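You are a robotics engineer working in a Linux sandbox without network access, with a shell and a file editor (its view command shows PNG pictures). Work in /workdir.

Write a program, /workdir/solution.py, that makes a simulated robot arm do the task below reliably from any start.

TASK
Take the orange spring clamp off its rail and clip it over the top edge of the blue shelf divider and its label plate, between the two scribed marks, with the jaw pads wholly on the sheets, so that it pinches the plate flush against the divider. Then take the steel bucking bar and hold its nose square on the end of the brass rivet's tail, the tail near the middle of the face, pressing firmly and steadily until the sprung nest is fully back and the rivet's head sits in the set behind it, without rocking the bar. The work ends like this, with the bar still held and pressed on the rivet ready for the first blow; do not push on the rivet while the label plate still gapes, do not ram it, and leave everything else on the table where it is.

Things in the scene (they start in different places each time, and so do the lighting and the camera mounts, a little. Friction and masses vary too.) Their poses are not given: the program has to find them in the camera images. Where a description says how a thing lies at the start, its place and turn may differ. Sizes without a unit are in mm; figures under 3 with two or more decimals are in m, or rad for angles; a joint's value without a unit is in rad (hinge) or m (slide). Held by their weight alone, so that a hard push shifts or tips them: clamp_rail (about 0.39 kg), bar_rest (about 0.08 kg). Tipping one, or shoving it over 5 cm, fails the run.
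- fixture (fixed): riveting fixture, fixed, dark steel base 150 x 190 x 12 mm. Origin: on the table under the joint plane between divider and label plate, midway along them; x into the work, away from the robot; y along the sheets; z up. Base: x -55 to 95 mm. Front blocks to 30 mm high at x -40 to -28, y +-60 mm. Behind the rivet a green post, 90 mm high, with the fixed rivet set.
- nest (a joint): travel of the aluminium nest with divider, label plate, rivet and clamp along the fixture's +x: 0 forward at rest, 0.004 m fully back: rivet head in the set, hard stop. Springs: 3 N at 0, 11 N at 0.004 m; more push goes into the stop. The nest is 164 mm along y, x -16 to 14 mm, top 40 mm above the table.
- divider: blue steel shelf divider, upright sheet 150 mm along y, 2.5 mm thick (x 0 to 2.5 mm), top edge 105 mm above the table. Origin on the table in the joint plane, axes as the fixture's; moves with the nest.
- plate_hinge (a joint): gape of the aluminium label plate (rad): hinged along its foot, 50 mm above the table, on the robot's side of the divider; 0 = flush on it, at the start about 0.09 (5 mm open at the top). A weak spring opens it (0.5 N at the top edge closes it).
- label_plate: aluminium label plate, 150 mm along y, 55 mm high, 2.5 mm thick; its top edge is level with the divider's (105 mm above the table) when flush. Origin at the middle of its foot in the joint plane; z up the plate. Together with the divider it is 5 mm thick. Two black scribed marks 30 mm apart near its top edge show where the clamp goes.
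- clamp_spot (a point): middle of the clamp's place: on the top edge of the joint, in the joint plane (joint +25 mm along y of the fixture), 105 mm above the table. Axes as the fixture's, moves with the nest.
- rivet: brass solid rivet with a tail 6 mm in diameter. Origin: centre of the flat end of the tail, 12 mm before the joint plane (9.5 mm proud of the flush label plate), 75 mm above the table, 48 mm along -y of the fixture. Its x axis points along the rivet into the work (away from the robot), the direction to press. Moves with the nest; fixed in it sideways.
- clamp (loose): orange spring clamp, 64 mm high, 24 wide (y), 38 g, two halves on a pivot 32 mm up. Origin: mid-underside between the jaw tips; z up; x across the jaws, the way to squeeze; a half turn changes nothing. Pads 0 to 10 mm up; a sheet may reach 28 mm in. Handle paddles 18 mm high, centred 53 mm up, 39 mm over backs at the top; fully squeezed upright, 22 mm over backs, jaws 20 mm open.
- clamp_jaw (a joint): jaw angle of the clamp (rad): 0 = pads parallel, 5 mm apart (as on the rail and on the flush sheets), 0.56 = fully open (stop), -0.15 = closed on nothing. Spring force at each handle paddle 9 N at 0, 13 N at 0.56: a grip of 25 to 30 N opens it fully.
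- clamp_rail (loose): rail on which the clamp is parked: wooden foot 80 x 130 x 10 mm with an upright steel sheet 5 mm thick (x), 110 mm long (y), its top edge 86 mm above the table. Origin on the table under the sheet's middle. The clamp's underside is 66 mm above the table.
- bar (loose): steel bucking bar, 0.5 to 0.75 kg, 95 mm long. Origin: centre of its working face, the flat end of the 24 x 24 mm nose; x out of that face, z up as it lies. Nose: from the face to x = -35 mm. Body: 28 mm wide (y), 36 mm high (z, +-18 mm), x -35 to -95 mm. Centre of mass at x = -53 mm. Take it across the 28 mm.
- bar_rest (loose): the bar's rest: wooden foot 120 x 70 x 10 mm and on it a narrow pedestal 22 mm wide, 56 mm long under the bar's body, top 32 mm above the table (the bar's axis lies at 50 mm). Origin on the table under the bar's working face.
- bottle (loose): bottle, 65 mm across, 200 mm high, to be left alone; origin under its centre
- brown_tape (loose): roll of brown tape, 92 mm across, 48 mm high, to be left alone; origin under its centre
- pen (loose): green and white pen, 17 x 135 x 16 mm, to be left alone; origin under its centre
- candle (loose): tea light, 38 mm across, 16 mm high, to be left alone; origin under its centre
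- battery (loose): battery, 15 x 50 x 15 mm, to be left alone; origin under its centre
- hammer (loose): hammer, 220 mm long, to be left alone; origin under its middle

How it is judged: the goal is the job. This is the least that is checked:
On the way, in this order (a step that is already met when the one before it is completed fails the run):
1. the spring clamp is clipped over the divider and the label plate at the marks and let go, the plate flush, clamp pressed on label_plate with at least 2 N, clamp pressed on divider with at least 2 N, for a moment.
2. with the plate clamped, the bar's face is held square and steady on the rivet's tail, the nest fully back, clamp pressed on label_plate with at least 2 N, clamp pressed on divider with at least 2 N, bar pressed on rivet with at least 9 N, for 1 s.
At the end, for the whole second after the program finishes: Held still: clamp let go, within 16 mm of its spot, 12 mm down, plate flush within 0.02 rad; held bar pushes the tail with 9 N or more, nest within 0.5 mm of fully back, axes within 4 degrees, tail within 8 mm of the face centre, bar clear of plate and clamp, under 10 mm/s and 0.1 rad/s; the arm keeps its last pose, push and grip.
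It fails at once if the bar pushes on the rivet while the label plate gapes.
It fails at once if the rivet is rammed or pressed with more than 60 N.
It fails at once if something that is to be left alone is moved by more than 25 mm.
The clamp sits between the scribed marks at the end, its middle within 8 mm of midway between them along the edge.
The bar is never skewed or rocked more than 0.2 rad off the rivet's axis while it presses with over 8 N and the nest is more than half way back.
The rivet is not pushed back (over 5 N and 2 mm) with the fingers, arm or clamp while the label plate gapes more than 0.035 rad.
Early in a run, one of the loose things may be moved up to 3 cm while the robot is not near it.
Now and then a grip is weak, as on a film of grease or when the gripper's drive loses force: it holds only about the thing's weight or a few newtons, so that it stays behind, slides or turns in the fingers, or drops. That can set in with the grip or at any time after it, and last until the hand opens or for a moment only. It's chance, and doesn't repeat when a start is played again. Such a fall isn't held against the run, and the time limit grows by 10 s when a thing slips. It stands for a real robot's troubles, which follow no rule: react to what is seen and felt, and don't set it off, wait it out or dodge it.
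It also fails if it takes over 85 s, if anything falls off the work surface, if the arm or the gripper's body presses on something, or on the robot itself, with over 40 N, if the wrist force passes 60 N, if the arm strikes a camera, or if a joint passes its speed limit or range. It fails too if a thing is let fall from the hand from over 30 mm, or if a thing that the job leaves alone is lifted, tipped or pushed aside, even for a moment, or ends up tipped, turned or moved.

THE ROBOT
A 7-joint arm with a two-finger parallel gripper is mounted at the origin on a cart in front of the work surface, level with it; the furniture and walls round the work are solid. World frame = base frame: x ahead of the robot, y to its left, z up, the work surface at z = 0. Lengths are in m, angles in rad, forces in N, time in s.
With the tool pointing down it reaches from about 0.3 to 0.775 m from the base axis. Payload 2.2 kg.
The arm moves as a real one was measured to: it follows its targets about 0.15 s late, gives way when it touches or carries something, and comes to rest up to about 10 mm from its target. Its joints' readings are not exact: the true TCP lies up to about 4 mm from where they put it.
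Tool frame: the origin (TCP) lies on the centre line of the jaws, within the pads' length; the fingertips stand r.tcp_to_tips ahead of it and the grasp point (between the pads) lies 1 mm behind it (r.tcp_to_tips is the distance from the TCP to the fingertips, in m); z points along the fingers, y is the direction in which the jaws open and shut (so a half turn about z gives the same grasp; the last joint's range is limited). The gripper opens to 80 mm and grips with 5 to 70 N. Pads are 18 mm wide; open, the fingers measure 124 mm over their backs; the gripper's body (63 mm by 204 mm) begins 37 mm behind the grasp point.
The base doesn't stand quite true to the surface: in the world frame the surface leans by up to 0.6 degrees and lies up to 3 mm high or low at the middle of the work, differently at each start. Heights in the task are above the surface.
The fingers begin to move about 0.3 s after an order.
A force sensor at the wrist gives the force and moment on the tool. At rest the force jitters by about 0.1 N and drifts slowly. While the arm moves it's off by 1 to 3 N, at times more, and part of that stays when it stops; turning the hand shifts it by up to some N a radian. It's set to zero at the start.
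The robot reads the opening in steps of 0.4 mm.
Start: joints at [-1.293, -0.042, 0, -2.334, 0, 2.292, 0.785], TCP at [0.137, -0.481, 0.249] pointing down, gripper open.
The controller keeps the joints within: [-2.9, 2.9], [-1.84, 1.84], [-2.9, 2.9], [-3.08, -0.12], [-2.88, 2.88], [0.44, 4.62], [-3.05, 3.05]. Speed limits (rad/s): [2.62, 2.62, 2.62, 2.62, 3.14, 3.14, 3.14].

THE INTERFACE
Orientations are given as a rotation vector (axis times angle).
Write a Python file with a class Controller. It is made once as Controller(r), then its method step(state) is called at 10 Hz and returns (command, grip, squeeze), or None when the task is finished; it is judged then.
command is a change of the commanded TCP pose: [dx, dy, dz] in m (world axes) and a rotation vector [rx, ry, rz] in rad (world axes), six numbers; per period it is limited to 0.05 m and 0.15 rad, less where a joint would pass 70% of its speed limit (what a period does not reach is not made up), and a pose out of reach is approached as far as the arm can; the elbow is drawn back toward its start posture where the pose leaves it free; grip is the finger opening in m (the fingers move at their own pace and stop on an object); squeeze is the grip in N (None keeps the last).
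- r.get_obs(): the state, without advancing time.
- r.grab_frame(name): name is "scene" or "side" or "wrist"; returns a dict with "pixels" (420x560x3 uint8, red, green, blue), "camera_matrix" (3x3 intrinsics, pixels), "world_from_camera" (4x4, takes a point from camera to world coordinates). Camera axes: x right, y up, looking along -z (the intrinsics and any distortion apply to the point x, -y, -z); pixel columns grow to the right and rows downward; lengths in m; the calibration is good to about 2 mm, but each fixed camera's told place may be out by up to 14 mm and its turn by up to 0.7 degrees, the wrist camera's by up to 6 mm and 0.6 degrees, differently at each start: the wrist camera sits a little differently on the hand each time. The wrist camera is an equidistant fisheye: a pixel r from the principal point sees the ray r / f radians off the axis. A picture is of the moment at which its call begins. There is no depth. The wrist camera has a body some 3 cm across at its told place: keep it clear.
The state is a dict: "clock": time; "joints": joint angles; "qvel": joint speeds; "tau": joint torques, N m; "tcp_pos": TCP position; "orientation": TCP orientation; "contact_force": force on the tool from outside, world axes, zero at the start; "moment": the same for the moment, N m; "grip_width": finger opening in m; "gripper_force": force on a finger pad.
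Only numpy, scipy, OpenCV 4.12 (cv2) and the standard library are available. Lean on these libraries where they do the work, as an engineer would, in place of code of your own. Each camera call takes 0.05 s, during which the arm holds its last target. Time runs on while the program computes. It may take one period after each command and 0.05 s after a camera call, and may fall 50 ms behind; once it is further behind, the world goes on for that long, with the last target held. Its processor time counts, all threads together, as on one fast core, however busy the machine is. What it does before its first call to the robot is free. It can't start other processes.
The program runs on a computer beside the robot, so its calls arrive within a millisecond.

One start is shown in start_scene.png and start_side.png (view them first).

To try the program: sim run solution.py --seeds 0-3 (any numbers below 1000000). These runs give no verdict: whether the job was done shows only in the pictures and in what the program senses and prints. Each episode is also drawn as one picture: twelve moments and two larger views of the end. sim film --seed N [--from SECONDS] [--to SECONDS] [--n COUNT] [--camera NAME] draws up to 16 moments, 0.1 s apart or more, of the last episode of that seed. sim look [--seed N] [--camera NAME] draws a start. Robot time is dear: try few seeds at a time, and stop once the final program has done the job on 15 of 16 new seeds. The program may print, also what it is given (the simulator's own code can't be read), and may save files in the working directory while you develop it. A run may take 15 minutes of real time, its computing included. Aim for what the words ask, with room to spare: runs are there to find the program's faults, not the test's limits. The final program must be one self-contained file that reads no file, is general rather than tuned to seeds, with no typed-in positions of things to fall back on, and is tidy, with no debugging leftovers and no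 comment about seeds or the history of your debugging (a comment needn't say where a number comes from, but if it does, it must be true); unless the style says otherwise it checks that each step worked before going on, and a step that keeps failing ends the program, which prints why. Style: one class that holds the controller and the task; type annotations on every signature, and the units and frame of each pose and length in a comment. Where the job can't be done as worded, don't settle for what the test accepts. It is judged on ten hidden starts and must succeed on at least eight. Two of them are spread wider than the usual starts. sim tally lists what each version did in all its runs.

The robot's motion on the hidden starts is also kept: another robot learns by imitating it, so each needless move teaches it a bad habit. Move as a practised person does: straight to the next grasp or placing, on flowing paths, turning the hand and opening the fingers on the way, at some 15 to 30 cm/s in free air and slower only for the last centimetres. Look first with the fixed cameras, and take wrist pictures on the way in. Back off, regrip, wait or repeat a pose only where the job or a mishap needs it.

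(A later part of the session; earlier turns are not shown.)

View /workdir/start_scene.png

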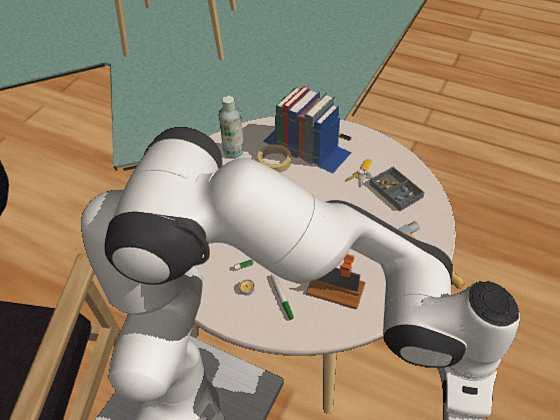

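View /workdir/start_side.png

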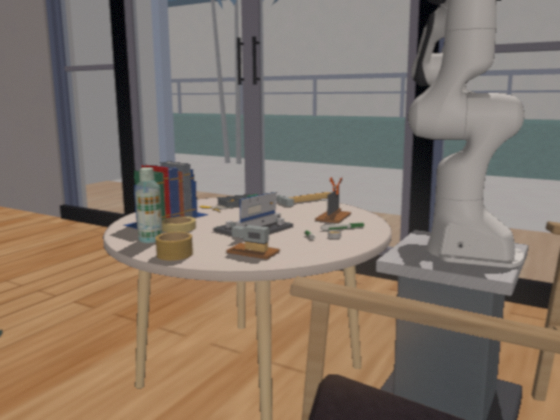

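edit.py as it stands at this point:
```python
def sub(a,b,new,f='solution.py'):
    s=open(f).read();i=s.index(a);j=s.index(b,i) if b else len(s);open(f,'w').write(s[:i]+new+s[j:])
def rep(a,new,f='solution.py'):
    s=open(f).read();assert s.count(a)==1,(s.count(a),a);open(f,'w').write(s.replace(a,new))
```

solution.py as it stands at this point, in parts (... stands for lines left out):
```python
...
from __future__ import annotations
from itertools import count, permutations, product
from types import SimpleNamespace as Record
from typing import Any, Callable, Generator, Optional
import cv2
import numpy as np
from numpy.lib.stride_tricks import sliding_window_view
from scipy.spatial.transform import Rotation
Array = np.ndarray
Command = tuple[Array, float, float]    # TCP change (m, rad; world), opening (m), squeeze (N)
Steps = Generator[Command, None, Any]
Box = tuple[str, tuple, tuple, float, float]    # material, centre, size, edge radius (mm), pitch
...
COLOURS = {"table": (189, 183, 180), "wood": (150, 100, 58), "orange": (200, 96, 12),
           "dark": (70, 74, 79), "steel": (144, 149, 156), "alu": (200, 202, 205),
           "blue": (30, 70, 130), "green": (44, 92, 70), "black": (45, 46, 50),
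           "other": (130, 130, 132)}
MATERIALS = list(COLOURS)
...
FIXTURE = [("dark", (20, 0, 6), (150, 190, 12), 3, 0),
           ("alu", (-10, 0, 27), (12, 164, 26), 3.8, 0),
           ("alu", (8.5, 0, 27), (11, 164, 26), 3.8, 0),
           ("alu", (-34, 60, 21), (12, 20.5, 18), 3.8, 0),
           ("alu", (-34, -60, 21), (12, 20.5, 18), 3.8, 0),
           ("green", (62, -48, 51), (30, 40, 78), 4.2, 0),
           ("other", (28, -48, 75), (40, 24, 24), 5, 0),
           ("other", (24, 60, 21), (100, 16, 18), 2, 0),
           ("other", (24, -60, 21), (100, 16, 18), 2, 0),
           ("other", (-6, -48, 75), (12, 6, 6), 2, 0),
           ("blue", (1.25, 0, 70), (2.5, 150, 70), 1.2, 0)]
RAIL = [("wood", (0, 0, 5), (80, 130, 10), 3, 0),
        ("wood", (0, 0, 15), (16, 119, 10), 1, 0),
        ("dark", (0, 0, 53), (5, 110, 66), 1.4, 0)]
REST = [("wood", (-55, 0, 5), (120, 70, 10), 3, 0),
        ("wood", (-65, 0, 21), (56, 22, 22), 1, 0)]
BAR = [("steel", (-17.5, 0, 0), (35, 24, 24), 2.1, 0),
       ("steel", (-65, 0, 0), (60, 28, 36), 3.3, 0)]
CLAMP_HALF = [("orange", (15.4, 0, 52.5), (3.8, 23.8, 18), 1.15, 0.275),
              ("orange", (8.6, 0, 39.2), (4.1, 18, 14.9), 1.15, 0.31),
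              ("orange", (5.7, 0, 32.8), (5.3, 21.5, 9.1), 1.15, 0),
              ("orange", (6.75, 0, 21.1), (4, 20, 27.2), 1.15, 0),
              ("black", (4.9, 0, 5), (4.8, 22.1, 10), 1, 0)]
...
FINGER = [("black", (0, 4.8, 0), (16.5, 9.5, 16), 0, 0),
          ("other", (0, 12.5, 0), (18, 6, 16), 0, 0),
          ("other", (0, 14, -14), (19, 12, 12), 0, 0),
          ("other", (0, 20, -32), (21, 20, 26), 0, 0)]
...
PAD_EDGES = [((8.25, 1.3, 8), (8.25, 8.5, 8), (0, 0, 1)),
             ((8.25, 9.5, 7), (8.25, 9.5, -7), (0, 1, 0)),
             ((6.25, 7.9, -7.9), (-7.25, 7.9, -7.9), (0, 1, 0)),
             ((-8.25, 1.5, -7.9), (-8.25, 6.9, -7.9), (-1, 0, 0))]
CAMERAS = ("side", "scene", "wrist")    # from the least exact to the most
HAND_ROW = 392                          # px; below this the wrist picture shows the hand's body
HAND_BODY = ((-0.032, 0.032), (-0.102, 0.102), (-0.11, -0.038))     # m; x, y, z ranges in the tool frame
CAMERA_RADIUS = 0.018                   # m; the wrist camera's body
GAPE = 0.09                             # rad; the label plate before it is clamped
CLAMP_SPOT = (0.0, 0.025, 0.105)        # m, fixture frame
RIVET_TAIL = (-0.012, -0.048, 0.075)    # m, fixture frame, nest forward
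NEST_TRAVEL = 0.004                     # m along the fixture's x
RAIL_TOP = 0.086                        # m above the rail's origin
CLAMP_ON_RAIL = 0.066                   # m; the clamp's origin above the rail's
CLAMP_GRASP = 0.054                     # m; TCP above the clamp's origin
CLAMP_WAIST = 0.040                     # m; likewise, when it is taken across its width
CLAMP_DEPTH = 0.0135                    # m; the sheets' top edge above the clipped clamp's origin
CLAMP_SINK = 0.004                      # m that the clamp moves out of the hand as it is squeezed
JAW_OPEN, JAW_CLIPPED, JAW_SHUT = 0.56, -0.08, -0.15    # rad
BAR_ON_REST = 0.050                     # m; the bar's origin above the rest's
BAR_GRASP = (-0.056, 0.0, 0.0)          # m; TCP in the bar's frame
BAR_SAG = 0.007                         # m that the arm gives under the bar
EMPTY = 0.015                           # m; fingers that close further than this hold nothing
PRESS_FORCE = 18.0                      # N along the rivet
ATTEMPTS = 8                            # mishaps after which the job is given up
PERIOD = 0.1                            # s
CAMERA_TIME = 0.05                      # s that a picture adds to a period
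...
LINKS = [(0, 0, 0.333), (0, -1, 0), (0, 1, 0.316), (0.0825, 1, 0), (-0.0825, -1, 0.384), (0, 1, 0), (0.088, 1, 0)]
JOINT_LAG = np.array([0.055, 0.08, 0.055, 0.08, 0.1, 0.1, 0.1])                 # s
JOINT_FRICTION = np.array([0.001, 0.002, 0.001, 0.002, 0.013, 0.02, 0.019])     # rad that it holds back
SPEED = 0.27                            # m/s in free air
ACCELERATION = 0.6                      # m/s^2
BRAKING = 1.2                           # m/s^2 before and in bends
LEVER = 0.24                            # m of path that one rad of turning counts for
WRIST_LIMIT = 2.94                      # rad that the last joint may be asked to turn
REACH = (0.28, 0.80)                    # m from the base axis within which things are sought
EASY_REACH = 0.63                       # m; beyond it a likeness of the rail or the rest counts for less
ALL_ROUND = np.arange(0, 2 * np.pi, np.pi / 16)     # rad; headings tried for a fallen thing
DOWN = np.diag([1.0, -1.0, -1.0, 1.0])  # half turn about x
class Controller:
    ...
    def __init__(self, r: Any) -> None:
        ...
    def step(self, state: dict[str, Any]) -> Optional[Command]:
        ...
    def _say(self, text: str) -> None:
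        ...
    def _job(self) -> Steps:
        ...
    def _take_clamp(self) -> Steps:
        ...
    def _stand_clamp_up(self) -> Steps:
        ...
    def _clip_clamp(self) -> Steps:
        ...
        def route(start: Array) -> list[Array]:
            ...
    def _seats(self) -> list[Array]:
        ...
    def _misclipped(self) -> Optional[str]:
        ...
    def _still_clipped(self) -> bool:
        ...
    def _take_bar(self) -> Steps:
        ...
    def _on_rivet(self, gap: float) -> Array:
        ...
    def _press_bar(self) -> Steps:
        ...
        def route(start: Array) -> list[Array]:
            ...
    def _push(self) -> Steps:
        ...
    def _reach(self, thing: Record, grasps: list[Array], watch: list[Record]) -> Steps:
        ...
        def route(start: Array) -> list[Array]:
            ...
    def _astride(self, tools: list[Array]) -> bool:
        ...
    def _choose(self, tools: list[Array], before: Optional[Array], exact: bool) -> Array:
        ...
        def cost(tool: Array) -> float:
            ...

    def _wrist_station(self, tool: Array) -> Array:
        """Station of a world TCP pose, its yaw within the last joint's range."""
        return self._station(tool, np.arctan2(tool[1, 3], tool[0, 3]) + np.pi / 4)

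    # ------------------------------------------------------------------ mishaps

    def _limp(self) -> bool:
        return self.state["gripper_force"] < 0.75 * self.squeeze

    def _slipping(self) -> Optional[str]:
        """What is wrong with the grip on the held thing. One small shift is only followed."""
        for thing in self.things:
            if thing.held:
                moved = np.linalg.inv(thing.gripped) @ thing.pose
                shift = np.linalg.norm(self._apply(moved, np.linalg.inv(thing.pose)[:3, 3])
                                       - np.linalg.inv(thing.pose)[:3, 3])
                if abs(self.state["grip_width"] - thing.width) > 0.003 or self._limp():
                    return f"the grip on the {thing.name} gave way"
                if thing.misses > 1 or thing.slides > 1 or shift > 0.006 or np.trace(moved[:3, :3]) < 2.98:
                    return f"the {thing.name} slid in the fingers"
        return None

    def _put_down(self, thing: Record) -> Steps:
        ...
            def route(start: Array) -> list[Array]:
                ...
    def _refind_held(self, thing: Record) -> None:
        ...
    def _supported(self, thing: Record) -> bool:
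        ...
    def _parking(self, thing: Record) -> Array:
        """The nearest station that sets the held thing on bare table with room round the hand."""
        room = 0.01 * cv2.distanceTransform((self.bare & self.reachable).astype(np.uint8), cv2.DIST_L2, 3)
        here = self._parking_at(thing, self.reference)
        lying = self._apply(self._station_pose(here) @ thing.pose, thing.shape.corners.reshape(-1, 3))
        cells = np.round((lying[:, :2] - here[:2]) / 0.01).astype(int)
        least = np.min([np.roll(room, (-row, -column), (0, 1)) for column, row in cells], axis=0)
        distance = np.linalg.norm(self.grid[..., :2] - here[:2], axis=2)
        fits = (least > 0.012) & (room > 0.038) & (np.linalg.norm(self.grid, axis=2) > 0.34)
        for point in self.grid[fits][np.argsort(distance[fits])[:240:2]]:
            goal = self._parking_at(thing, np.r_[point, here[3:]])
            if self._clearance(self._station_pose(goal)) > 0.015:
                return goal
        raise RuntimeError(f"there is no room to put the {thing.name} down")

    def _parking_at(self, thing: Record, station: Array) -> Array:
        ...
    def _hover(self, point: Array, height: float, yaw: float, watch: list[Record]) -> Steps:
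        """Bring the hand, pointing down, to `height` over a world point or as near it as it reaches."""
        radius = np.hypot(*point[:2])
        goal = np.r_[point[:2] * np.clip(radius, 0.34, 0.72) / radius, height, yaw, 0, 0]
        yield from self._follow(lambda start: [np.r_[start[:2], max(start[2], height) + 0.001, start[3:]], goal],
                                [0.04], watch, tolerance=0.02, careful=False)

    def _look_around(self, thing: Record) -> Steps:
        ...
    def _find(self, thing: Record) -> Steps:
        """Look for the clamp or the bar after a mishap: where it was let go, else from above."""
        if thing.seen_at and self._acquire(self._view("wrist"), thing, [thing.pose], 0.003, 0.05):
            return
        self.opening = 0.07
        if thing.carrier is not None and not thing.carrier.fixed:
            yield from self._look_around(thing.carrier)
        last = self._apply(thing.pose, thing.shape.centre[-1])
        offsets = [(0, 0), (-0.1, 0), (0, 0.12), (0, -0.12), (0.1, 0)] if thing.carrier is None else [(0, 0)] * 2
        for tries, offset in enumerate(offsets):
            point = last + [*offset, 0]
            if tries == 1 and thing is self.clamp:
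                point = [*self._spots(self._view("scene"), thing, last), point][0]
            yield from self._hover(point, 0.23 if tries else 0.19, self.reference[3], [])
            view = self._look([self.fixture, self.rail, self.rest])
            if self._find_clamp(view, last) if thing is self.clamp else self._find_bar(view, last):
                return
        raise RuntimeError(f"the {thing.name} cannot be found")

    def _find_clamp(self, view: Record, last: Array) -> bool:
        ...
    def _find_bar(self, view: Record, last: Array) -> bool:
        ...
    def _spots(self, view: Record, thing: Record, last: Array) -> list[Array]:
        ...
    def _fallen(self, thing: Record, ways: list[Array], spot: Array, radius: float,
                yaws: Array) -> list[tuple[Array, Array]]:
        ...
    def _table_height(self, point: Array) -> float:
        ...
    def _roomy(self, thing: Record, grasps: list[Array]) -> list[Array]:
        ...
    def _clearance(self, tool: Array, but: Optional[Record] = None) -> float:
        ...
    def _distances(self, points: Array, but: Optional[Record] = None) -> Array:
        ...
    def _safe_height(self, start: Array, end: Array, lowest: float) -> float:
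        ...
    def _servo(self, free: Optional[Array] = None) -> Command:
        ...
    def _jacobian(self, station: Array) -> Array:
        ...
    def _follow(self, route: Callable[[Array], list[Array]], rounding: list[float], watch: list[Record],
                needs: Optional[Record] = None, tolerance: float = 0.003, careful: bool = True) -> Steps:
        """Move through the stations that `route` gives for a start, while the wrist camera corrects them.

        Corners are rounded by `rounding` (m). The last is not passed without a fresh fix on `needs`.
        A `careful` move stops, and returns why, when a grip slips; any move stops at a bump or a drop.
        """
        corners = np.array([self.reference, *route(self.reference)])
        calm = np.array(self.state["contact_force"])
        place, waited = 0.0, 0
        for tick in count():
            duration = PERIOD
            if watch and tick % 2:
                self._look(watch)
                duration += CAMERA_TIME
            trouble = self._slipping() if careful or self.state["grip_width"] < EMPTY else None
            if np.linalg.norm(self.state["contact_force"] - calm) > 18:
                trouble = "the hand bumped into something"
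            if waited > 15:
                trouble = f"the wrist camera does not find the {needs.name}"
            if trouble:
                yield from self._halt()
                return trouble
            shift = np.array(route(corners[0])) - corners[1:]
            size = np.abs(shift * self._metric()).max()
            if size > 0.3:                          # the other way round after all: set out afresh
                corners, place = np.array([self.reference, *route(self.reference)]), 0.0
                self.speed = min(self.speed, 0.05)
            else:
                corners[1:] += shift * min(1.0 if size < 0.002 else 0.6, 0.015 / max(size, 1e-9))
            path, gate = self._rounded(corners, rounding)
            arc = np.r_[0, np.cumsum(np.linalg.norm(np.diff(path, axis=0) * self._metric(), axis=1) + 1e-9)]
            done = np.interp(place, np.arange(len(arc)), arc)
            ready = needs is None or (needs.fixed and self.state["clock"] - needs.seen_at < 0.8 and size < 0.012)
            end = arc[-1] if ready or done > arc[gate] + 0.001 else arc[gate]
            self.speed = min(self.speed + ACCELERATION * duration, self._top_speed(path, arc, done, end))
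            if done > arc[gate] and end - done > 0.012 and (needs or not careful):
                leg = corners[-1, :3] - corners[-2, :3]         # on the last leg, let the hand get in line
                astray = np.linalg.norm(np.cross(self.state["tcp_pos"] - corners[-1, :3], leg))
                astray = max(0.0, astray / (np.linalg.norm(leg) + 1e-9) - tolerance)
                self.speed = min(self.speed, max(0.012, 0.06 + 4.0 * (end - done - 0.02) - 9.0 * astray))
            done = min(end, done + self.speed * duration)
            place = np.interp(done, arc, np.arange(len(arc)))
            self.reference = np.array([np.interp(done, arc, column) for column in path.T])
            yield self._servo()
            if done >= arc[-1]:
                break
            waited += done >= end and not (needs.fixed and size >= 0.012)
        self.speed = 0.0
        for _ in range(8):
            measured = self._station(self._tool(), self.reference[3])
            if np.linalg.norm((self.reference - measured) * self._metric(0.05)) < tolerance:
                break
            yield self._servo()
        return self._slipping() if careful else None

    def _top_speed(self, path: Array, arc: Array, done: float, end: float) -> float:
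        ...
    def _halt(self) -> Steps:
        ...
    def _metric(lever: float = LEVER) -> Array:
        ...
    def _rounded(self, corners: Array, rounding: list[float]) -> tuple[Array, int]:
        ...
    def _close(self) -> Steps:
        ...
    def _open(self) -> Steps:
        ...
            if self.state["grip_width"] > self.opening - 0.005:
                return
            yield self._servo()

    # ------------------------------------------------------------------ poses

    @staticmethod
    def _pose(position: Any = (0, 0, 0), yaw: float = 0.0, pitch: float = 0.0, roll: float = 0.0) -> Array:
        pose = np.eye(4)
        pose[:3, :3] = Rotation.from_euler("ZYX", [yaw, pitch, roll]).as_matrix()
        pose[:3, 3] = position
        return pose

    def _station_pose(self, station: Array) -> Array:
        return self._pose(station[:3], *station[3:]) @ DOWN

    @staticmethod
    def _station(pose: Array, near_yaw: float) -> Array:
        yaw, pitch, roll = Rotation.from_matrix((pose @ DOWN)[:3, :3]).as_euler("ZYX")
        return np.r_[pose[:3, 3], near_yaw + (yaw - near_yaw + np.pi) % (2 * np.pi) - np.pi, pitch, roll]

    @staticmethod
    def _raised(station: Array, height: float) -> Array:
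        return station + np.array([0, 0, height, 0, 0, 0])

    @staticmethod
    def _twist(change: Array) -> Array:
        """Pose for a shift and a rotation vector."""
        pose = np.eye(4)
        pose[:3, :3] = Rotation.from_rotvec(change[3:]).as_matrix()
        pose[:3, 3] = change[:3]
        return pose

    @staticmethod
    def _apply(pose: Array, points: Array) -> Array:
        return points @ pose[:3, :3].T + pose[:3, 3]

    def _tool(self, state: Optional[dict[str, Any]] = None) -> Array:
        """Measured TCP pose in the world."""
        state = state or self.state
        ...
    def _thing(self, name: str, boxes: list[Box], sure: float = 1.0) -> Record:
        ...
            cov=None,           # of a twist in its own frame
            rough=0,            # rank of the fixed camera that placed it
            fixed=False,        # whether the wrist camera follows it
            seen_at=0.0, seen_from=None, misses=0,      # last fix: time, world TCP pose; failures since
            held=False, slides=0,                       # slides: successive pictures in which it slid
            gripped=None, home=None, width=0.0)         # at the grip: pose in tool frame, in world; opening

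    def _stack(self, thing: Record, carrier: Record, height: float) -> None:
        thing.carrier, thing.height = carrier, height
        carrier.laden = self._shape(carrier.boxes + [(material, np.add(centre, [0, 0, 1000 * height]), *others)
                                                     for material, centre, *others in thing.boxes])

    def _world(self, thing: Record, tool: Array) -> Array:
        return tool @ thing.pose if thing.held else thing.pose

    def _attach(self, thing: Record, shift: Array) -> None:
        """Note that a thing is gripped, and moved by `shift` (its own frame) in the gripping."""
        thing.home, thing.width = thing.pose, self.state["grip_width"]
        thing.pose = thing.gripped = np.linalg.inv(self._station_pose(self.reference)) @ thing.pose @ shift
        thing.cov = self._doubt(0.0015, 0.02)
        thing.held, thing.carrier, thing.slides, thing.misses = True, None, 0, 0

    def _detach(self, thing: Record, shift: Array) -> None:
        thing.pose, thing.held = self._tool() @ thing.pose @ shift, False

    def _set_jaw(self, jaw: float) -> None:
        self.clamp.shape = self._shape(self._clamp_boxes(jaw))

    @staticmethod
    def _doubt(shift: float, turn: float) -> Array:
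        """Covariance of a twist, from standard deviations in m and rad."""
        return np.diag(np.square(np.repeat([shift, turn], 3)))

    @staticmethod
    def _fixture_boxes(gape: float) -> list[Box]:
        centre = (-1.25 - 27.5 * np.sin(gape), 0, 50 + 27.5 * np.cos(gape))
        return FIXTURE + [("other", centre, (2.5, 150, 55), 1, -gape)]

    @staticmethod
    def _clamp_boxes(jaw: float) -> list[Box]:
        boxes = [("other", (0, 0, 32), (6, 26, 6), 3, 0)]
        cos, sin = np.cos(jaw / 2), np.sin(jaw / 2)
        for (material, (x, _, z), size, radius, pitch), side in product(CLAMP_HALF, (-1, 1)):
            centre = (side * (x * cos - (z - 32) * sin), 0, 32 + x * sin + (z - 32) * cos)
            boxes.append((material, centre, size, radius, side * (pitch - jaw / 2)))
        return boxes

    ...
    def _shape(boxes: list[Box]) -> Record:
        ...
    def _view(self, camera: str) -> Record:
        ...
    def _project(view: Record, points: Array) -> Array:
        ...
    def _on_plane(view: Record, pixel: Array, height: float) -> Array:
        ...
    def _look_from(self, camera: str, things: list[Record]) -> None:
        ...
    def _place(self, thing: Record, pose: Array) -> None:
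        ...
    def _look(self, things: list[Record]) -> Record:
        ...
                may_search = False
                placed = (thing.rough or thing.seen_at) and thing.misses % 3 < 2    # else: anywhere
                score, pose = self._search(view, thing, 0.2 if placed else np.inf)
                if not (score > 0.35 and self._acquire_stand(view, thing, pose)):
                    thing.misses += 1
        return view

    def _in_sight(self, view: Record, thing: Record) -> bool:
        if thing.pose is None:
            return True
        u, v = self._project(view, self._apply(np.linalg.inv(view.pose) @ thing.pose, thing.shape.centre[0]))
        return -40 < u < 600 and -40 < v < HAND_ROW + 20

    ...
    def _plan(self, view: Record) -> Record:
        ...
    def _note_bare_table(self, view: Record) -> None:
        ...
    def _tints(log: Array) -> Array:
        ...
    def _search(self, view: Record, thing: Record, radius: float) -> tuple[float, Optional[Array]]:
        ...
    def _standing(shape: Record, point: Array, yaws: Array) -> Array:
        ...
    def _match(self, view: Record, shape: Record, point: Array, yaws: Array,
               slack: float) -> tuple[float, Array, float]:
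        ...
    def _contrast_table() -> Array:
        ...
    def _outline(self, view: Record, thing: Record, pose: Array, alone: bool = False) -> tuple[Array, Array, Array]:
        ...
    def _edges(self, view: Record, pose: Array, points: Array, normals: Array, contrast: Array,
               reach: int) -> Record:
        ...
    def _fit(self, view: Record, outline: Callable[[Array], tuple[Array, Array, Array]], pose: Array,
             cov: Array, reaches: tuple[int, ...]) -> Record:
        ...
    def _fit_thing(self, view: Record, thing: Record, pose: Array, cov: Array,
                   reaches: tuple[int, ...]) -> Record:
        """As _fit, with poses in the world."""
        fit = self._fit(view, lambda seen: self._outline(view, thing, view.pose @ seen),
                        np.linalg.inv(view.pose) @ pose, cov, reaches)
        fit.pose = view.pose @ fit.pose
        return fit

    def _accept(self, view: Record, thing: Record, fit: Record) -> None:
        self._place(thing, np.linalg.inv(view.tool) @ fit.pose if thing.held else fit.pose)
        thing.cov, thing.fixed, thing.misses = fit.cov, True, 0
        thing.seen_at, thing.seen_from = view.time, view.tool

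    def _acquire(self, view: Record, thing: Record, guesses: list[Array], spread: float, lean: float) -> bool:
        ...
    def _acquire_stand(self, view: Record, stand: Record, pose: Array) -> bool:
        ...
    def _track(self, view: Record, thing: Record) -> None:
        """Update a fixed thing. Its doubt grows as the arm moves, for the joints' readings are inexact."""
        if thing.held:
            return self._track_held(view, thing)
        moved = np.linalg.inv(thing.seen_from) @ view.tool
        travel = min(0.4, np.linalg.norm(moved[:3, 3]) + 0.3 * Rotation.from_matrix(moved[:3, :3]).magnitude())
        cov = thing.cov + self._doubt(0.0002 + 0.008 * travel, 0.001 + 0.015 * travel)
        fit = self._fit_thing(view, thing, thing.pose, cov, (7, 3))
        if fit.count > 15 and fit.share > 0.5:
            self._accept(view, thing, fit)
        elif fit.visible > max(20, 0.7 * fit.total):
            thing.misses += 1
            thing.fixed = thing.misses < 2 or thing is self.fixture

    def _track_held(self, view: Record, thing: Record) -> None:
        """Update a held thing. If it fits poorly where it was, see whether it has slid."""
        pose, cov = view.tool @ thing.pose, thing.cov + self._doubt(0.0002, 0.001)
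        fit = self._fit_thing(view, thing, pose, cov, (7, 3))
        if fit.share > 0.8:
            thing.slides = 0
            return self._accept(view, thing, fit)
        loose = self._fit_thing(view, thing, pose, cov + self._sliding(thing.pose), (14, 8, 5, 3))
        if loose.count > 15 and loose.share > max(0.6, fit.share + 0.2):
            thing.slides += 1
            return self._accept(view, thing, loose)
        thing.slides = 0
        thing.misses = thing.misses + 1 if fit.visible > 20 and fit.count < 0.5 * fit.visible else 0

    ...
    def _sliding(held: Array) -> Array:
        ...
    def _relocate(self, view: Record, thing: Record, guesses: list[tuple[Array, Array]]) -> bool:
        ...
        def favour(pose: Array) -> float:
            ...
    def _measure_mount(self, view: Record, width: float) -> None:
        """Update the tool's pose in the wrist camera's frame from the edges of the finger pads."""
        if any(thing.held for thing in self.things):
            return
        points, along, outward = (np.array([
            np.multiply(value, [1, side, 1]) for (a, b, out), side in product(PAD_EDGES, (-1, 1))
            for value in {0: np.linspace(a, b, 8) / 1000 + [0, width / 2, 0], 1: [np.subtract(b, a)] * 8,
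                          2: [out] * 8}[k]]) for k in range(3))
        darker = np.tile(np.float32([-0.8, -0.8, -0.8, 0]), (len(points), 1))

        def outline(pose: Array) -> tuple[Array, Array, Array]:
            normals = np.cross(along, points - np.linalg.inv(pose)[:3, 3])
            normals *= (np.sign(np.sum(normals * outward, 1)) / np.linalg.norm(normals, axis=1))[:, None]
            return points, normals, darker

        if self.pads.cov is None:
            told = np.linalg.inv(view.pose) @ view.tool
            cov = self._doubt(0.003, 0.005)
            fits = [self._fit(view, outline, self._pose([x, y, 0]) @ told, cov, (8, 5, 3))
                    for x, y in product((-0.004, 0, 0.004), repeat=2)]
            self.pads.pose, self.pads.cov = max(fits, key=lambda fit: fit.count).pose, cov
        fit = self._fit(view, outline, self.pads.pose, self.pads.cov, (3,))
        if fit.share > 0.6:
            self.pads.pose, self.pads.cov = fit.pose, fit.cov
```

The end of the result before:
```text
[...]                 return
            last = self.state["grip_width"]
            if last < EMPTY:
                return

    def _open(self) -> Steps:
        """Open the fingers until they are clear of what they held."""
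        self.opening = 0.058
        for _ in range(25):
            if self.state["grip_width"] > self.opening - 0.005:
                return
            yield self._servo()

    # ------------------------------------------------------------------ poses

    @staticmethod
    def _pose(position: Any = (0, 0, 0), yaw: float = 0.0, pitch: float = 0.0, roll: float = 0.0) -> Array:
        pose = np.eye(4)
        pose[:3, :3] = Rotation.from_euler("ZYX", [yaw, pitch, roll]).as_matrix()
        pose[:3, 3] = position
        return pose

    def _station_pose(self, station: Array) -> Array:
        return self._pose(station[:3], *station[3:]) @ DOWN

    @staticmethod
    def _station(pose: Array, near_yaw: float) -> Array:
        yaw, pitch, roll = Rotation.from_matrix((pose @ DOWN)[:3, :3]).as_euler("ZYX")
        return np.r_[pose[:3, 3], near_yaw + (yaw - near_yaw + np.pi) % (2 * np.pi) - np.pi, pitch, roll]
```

```bash
cd /workdir && export OMP_NUM_THREADS=1; cat > e13.py <<'EOF'
from edit import *
def doc(sig,text):
    s=open('solution.py').read();i=s.index(sig);j=s.index(':\n',i)+2
    assert s.count(sig)==1 and '"""' not in s[j:j+14],sig
    open('solution.py','w').write(s[:j]+f'        """{text}"""\n'+s[j:])
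doc('def step(','The next command, or None when the job is done or given up.')
doc('def _job(','Clip the clamp, then press the bar; after a mishap, take up again from what is seen.')
doc('def _limp(','Whether the pads press with much less than the ordered squeeze.')
doc('def _pose(','Pose from a position (m) and turns about z, y and x (rad), in the caller\'s frame.')
doc('def _station_pose(','World TCP pose of a station.')
doc('def _station(','Station of a world TCP pose, its yaw within half a turn of `near_yaw`.')
doc('def _raised(','The station `height` m higher in the world.')
doc('def _apply(','Points (m) given in a pose\'s own frame, in the frame that the pose is given in.')
doc('def _stack(','Note that a thing starts with its origin `height` m above its carrier\'s.')
doc('def _world(','World pose of a thing, for a world TCP pose.')
doc('def _detach(','Note that a thing is let go, and moved by `shift` (its own frame) in the letting go.')
doc('def _set_jaw(','Take the clamp\'s jaw angle to be `jaw` rad.')
doc('def _fixture_boxes(','The fixture (mm, own frame) with its label plate `gape` rad open.')
doc('def _clamp_boxes(','The clamp (mm, own frame), its halves turned about the pivot to a jaw angle (rad).')
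doc('def _accept(','Take a fit (world pose) as the thing\'s new fix.')
doc('def _in_sight(','Whether the thing, if it is about where it is thought to be, shows in the wrist picture.')
sub('        points, along, outward = (np.array([','        darker =','''        rows = []                                   # tool frame: point (m), edge direction, outward direction
        for (start, end, out), side in product(PAD_EDGES, (-1, 1)):
            for point in np.linspace(start, end, 8) / 1000 + [0, width / 2, 0]:
                rows.append(np.multiply([point, np.subtract(end, start), out], [1, side, 1]))
        points, along, outward = np.swapaxes(rows, 0, 1)
''')
rep('''from the edges of the finger pads."""''','''from the edges of pads `width` m apart."""''')
rep('''                moved = np.linalg.inv(thing.gripped) @ thing.pose
                shift = np.linalg.norm(self._apply(moved, np.linalg.inv(thing.pose)[:3, 3])
                                       - np.linalg.inv(thing.pose)[:3, 3])
''','''                moved = thing.pose @ np.linalg.inv(thing.gripped)       # since the grip, tool frame
                shift, turn = np.linalg.norm(moved[:3, 3]), Rotation.from_matrix(moved[:3, :3]).magnitude()
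''')
rep('np.trace(moved[:3, :3]) < 2.98','turn > 0.14')
rep('''over a world point or as near it as it reaches."""''','''m over a world point, or as near as it reaches."""''')
rep('to `height` m over','to `height` m over')
rep('''        last = self._apply(thing.pose, thing.shape.centre[-1])
''','''        last = self._apply(thing.pose, thing.shape.centre[-1])      # world point
''')
rep('''self.pads.pose, fit.cov''','''x''') if 0 else None
rep('''return self._track_held(view, thing)''','''self._track_held(view, thing)
            return''')
rep('''            thing.slides = 0
            return self._accept(view, thing, fit)
''','''            thing.slides = 0
            self._accept(view, thing, fit)
            return
''')
rep('''            thing.slides += 1
            return self._accept(view, thing, loose)
        thing.slides = 0
        thing.misses =''','''            thing.slides += 1
            self._accept(view, thing, loose)
        else:
            thing.slides = 0
            thing.misses =''')
rep('''        room = 0.01 * cv2.distanceTransform((self.bare & self.reachable).astype(np.uint8), cv2.DIST_L2, 3)
''','''        room = 0.01 * cv2.distanceTransform((self.bare & self.reachable).astype(np.uint8), cv2.DIST_L2, 3)     # m
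''')
rep('''        place, waited = 0.0, 0
''','''        place, waited = 0.0, 0                      # index along the path; periods spent without a fix
''')
EOF
python e13.py; awk 'length>120{print FNR": "length}' solution.py; python -m pyflakes solution.py 2>&1 | head; python - <<'EOF'
import ast,re
s=open('solution.py').read();t=ast.parse(s)
for n in ast.walk(t):
    if isinstance(n,ast.FunctionDef):
        if n.returns is None or any(a.annotation is None and a.arg!='self' for a in n.args.args): print('ann',n.name)
        if len(re.findall(r'\b'+n.name+r'\b',s))<2: print('unused',n.name)
for n in t.body:
    if isinstance(n,ast.Assign):
        for x in ast.walk(n.targets[0]):
            if isinstance(x,ast.Name) and len(re.findall(r'\b'+x.id+r'\b',s))<2: print('unused',x.id)
EOF
wc -l solution.py; md5sum solution.py; sim run solution.py --seeds 100-103 | tee -a final.txt
```

```text
unused __init__
1370 solution.py
c62d4a2cd708b98037eac671f4a08ef9  solution.py
seed 100: ran (23.47 s, 0.12 s of it while the program computed)
  peaks (forces smoothed over 0.04 s; joint_speed as a share of its limit): {'wrist_N': 18.51, 'joint_speed': 0.41}
  printed:
     10.9 s  The clamp is on, +0.1 mm along the edge and 15.1 mm down from its spot.
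     22.2 s  The bar is on the rivet: 18 N, 4.8 mm back, 0.7 mm off centre, 0.8 degrees off square.
seed 101: ran (20.52 s, 0.07 s of it while the program computed)
  peaks (forces smoothed over 0.04 s; joint_speed as a share of its limit): {'wrist_N': 17.94, 'joint_speed': 0.33}
  printed:
      8.8 s  The clamp is on, -1.1 mm along the edge and 13.9 mm down from its spot.
     19.2 s  The bar is on the rivet: 18 N, 4.7 mm back, 0.7 mm off centre, 0.7 degrees off square.
seed 102: ran (20.3 s, 0.05 s of it while the program computed)
  peaks (forces smoothed over 0.04 s; joint_speed as a share of its limit): {'wrist_N': 18.61, 'joint_speed': 0.29}
  printed:
      8.4 s  The clamp is on, -0.7 mm along the edge and 13.6 mm down from its spot.
     19.0 s  The bar is on the rivet: 18 N, 5.6 mm back, 0.9 mm off centre, 1.0 degrees off square.
seed 103: ran (21.9 s, 0.15 s of it while the program computed)
  peaks (forces smoothed over 0.04 s; joint_speed as a share of its limit): {'wrist_N': 18.37, 'joint_speed': 0.41}
  printed:
      9.4 s  The clamp is on, +0.3 mm along the edge and 15.2 mm down from its spot.
     20.6 s  The bar is on the rivet: 18 N, 4.8 mm back, 0.2 mm off centre, 0.9 degrees off square.
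seed 100 drawn, picture: /workdir/pics/film_49_100.png
seed 101 drawn, picture: /workdir/pics/film_49_101.png
seed 102 drawn, picture: /workdir/pics/film_49_102.png
seed 103 drawn, picture: /workdir/pics/film_49_103.png
4 run
```

View /workdir/pics/film_49_100.png

```bash
cd /workdir && sim run solution.py --seeds 104-107 | tee -a final.txt; sim film --seed 103 --from 6.5 --to 10.3 --n 12 --camera wrist
```

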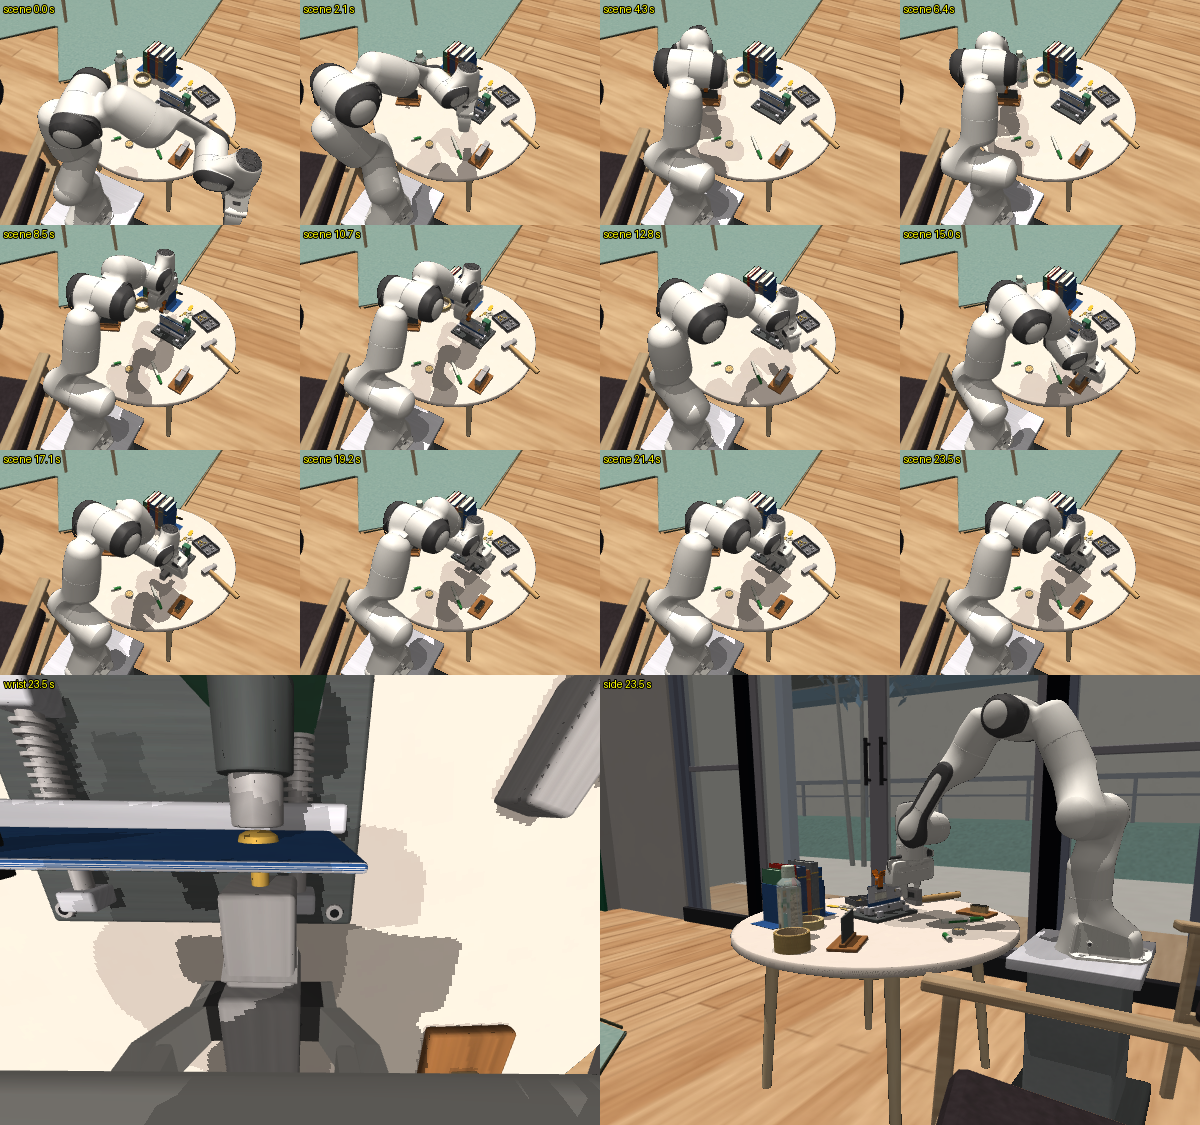

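```text
seed 104: ran (21.54 s, 0.14 s of it while the program computed)
  peaks (forces smoothed over 0.04 s; joint_speed as a share of its limit): {'wrist_N': 17.96, 'joint_speed': 0.27}
  printed:
     10.3 s  The clamp is on, -0.6 mm along the edge and 14.1 mm down from its spot.
     20.2 s  The bar is on the rivet: 18 N, 5.0 mm back, 1.0 mm off centre, 0.7 degrees off square.
seed 105: ran (20.68 s, 0.18 s of it while the program computed)
  peaks (forces smoothed over 0.04 s; joint_speed as a share of its limit): {'wrist_N': 18.07, 'joint_speed': 0.3}
  printed:
      8.9 s  The clamp is on, -0.5 mm along the edge and 14.5 mm down from its spot.
     19.3 s  The bar is on the rivet: 18 N, 4.5 mm back, 1.1 mm off centre, 0.8 degrees off square.
seed 106: ran (22.77 s, 0.07 s of it while the program computed)
  peaks (forces smoothed over 0.04 s; joint_speed as a share of its limit): {'wrist_N': 18.27, 'joint_speed': 0.24}
  printed:
     10.5 s  The clamp is on, -0.5 mm along the edge and 13.3 mm down from its spot.
     21.5 s  The bar is on the rivet: 18 N, 5.0 mm back, 1.0 mm off centre, 0.7 degrees off square.
seed 107: ran (20.43 s, 0.23 s of it while the program computed)
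  peaks (forces smoothed over 0.04 s; joint_speed as a share of its limit): {'wrist_N': 18.23, 'joint_speed': 0.37}
  printed:
      8.8 s  The clamp is on, -1.2 mm along the edge and 15.2 mm down from its spot.
     19.1 s  The bar is on the rivet: 18 N, 5.0 mm back, 0.9 mm off centre, 0.7 degrees off square.
seed 104 drawn, picture: /workdir/pics/film_53_104.png
seed 105 drawn, picture: /workdir/pics/film_53_105.png
seed 106 drawn, picture: /workdir/pics/film_53_106.png
seed 107 drawn, picture: /workdir/pics/film_53_107.png
4 run
picture: /workdir/pics/part_0_103.png
```

View /workdir/pics/part_0_103.png

```bash
cd /workdir && sim run solution.py --seeds 108-111 | tee -a final.txt
```

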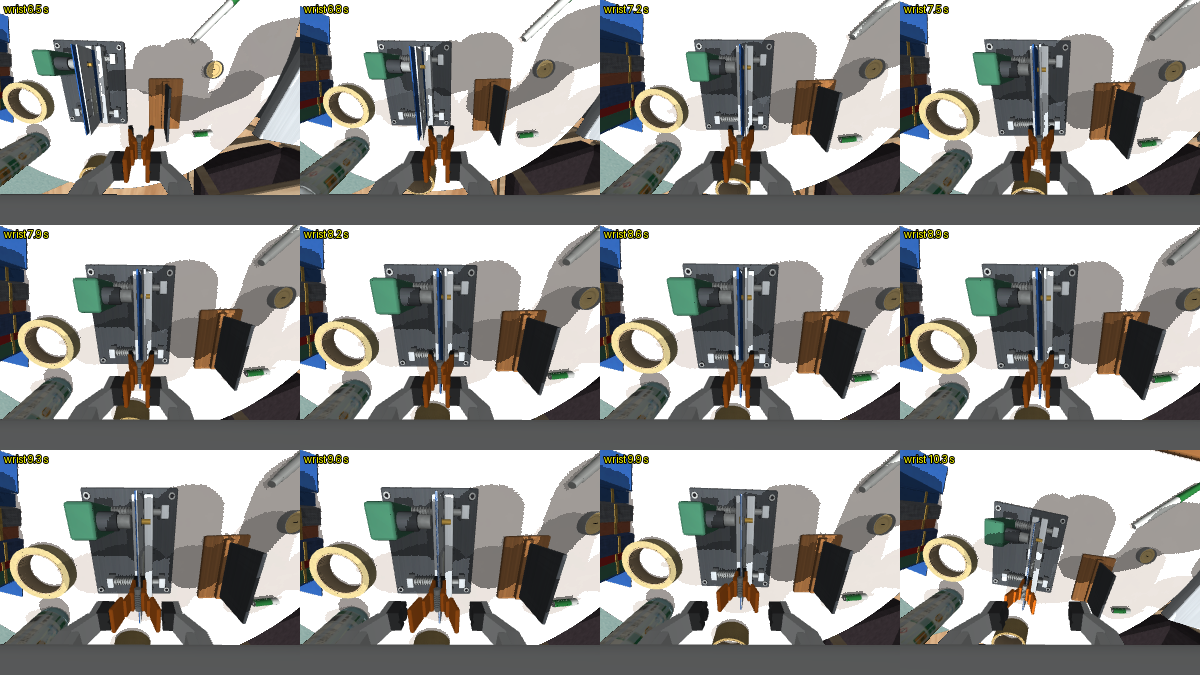

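```text
seed 108: ran (21.86 s, 0.36 s of it while the program computed)
  peaks (forces smoothed over 0.04 s; joint_speed as a share of its limit): {'wrist_N': 18.89, 'joint_speed': 0.28}
  printed:
      8.5 s  The clamp is on, -1.1 mm along the edge and 14.9 mm down from its spot.
     20.6 s  The bar is on the rivet: 18 N, 5.0 mm back, 1.1 mm off centre, 0.7 degrees off square.
seed 109: ran (22.83 s, 0.13 s of it while the program computed)
  peaks (forces smoothed over 0.04 s; joint_speed as a share of its limit): {'wrist_N': 18.11, 'joint_speed': 0.41}
  printed:
     10.4 s  The clamp is on, -0.2 mm along the edge and 13.2 mm down from its spot.
     21.5 s  The bar is on the rivet: 18 N, 4.4 mm back, 0.7 mm off centre, 0.6 degrees off square.
seed 110: ran (21.37 s, 0.28 s of it while the program computed)
  peaks (forces smoothed over 0.04 s; joint_speed as a share of its limit): {'wrist_N': 18.27, 'joint_speed': 0.43}
  printed:
     10.4 s  The clamp is on, +0.2 mm along the edge and 14.5 mm down from its spot.
     20.1 s  The bar is on the rivet: 18 N, 5.0 mm back, 1.2 mm off centre, 0.7 degrees off square.
seed 111: ran (21.65 s, 0.15 s of it while the program computed)
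  peaks (forces smoothed over 0.04 s; joint_speed as a share of its limit): {'wrist_N': 18.3, 'joint_speed': 0.42}
  printed:
      9.9 s  The clamp is on, +0.1 mm along the edge and 14.7 mm down from its spot.
     20.4 s  The bar is on the rivet: 17 N, 4.9 mm back, 1.0 mm off centre, 0.8 degrees off square.
seed 108 drawn, picture: /workdir/pics/film_57_108.png
seed 109 drawn, picture: /workdir/pics/film_57_109.png
seed 110 drawn, picture: /workdir/pics/film_57_110.png
seed 111 drawn, picture: /workdir/pics/film_57_111.png
4 run
```

```bash
cd /workdir && sim run solution.py --seeds 112-115 | tee -a final.txt; sim tally | tail -3; python - <<'EOF'
import cv2,glob,numpy as np
I=[]
for s in range(100,116):
    im=cv2.imread(glob.glob(f'pics/film_*_{s}.png')[-1])
    a=im[720:1000,0:420];b=im[820:1000,720:1040];b=cv2.resize(b,(498,280))
    t=cv2.resize(np.hstack([a,b]),None,fx=.62,fy=.62,interpolation=cv2.INTER_AREA);cv2.putText(t,str(s),(3,15),0,.55,(0,255,255),2);I.append(t)
I+=[I[0]*0]*2
cv2.imwrite('m.png',np.vstack([np.hstack(I[i:i+3]) for i in range(0,18,3)]))
EOF
```

View /workdir/m.png

```text
seed 112: ran (23.22 s, 0.17 s of it while the program computed)
  peaks (forces smoothed over 0.04 s; joint_speed as a share of its limit): {'wrist_N': 18.53, 'joint_speed': 0.34}
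  printed:
     11.2 s  The clamp is on, -0.2 mm along the edge and 13.9 mm down from its spot.
     21.9 s  The bar is on the rivet: 18 N, 4.3 mm back, 0.6 mm off centre, 0.7 degrees off square.
seed 113: ran (20.91 s, 0.06 s of it while the program computed)
  peaks (forces smoothed over 0.04 s; joint_speed as a share of its limit): {'wrist_N': 17.99, 'joint_speed': 0.31}
  printed:
      8.4 s  The clamp is on, -0.5 mm along the edge and 14.1 mm down from its spot.
     19.6 s  The bar is on the rivet: 18 N, 5.0 mm back, 0.8 mm off centre, 0.2 degrees off square.
seed 114: ran (26.9 s, 0.35 s of it while the program computed)
  peaks (forces smoothed over 0.04 s; joint_speed as a share of its limit): {'wrist_N': 19.18, 'joint_speed': 0.29}
  printed:
     11.9 s  The clamp is on, +0.2 mm along the edge and 14.0 mm down from its spot.
     18.1 s  Trying again: the grip on the bar gave way.
     25.6 s  The bar is on the rivet: 19 N, 4.6 mm back, 1.0 mm off centre, 0.9 degrees off square.
seed 115: ran (20.0 s, 0.05 s of it while the program computed)
  peaks (forces smoothed over 0.04 s; joint_speed as a share of its limit): {'wrist_N': 17.87, 'joint_speed': 0.36}
  printed:
      8.8 s  The clamp is on, -1.4 mm along the edge and 15.1 mm down from its spot.
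     18.6 s  The bar is on the rivet: 17 N, 5.4 mm back, 1.7 mm off centre, 1.7 degrees off square.
seed 112 drawn, picture: /workdir/pics/film_61_112.png
seed 113 drawn, picture: /workdir/pics/film_61_113.png
seed 114 drawn, picture: /workdir/pics/film_61_114.png
seed 115 drawn, picture: /workdir/pics/film_61_115.png
4 run
version 27, f_b.py: 1 runs, on seeds 23; peak wrist force 20 N, highest fall 4 mm, largest shift of a thing to be left alone 42 mm
version 28, dbg.py: 4 runs, on seeds 28-31; peak wrist force 18 N, highest fall 0 mm, largest shift of a thing to be left alone 2 mm
version 29, solution.py as it stands: 16 runs, on seeds 100-115; peak wrist force 19 N, highest fall 0 mm, largest shift of a thing to be left alone 2 mm
```

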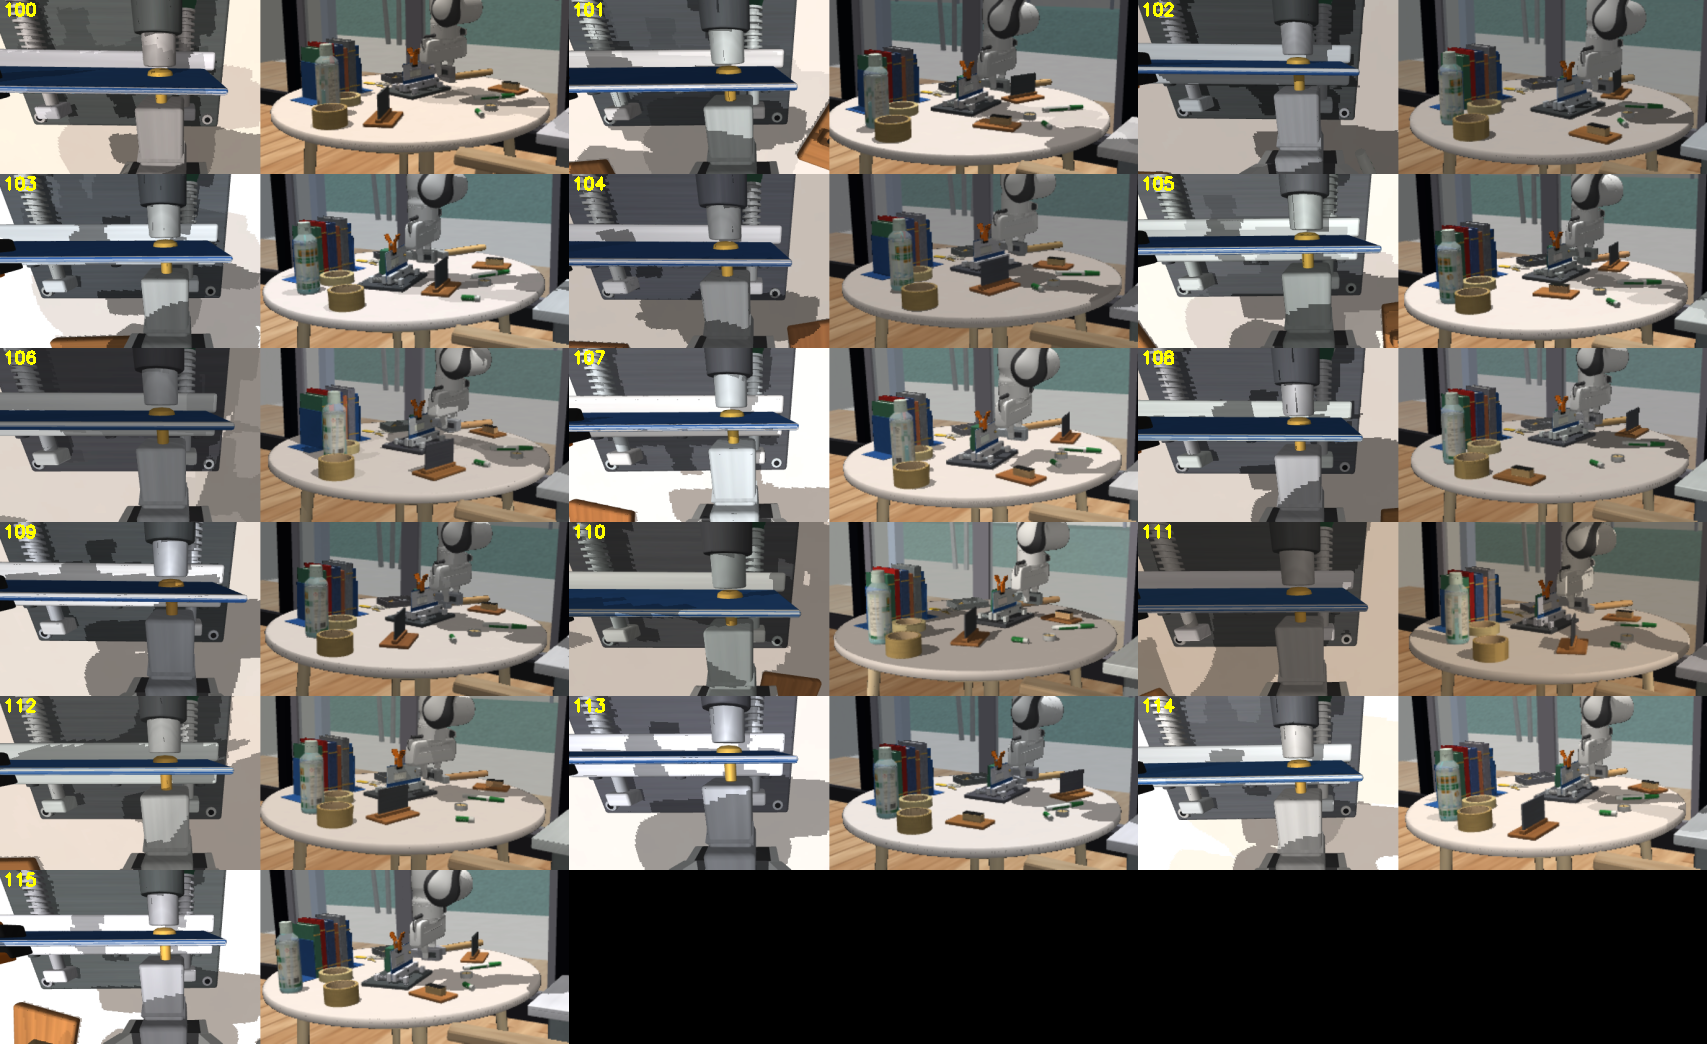

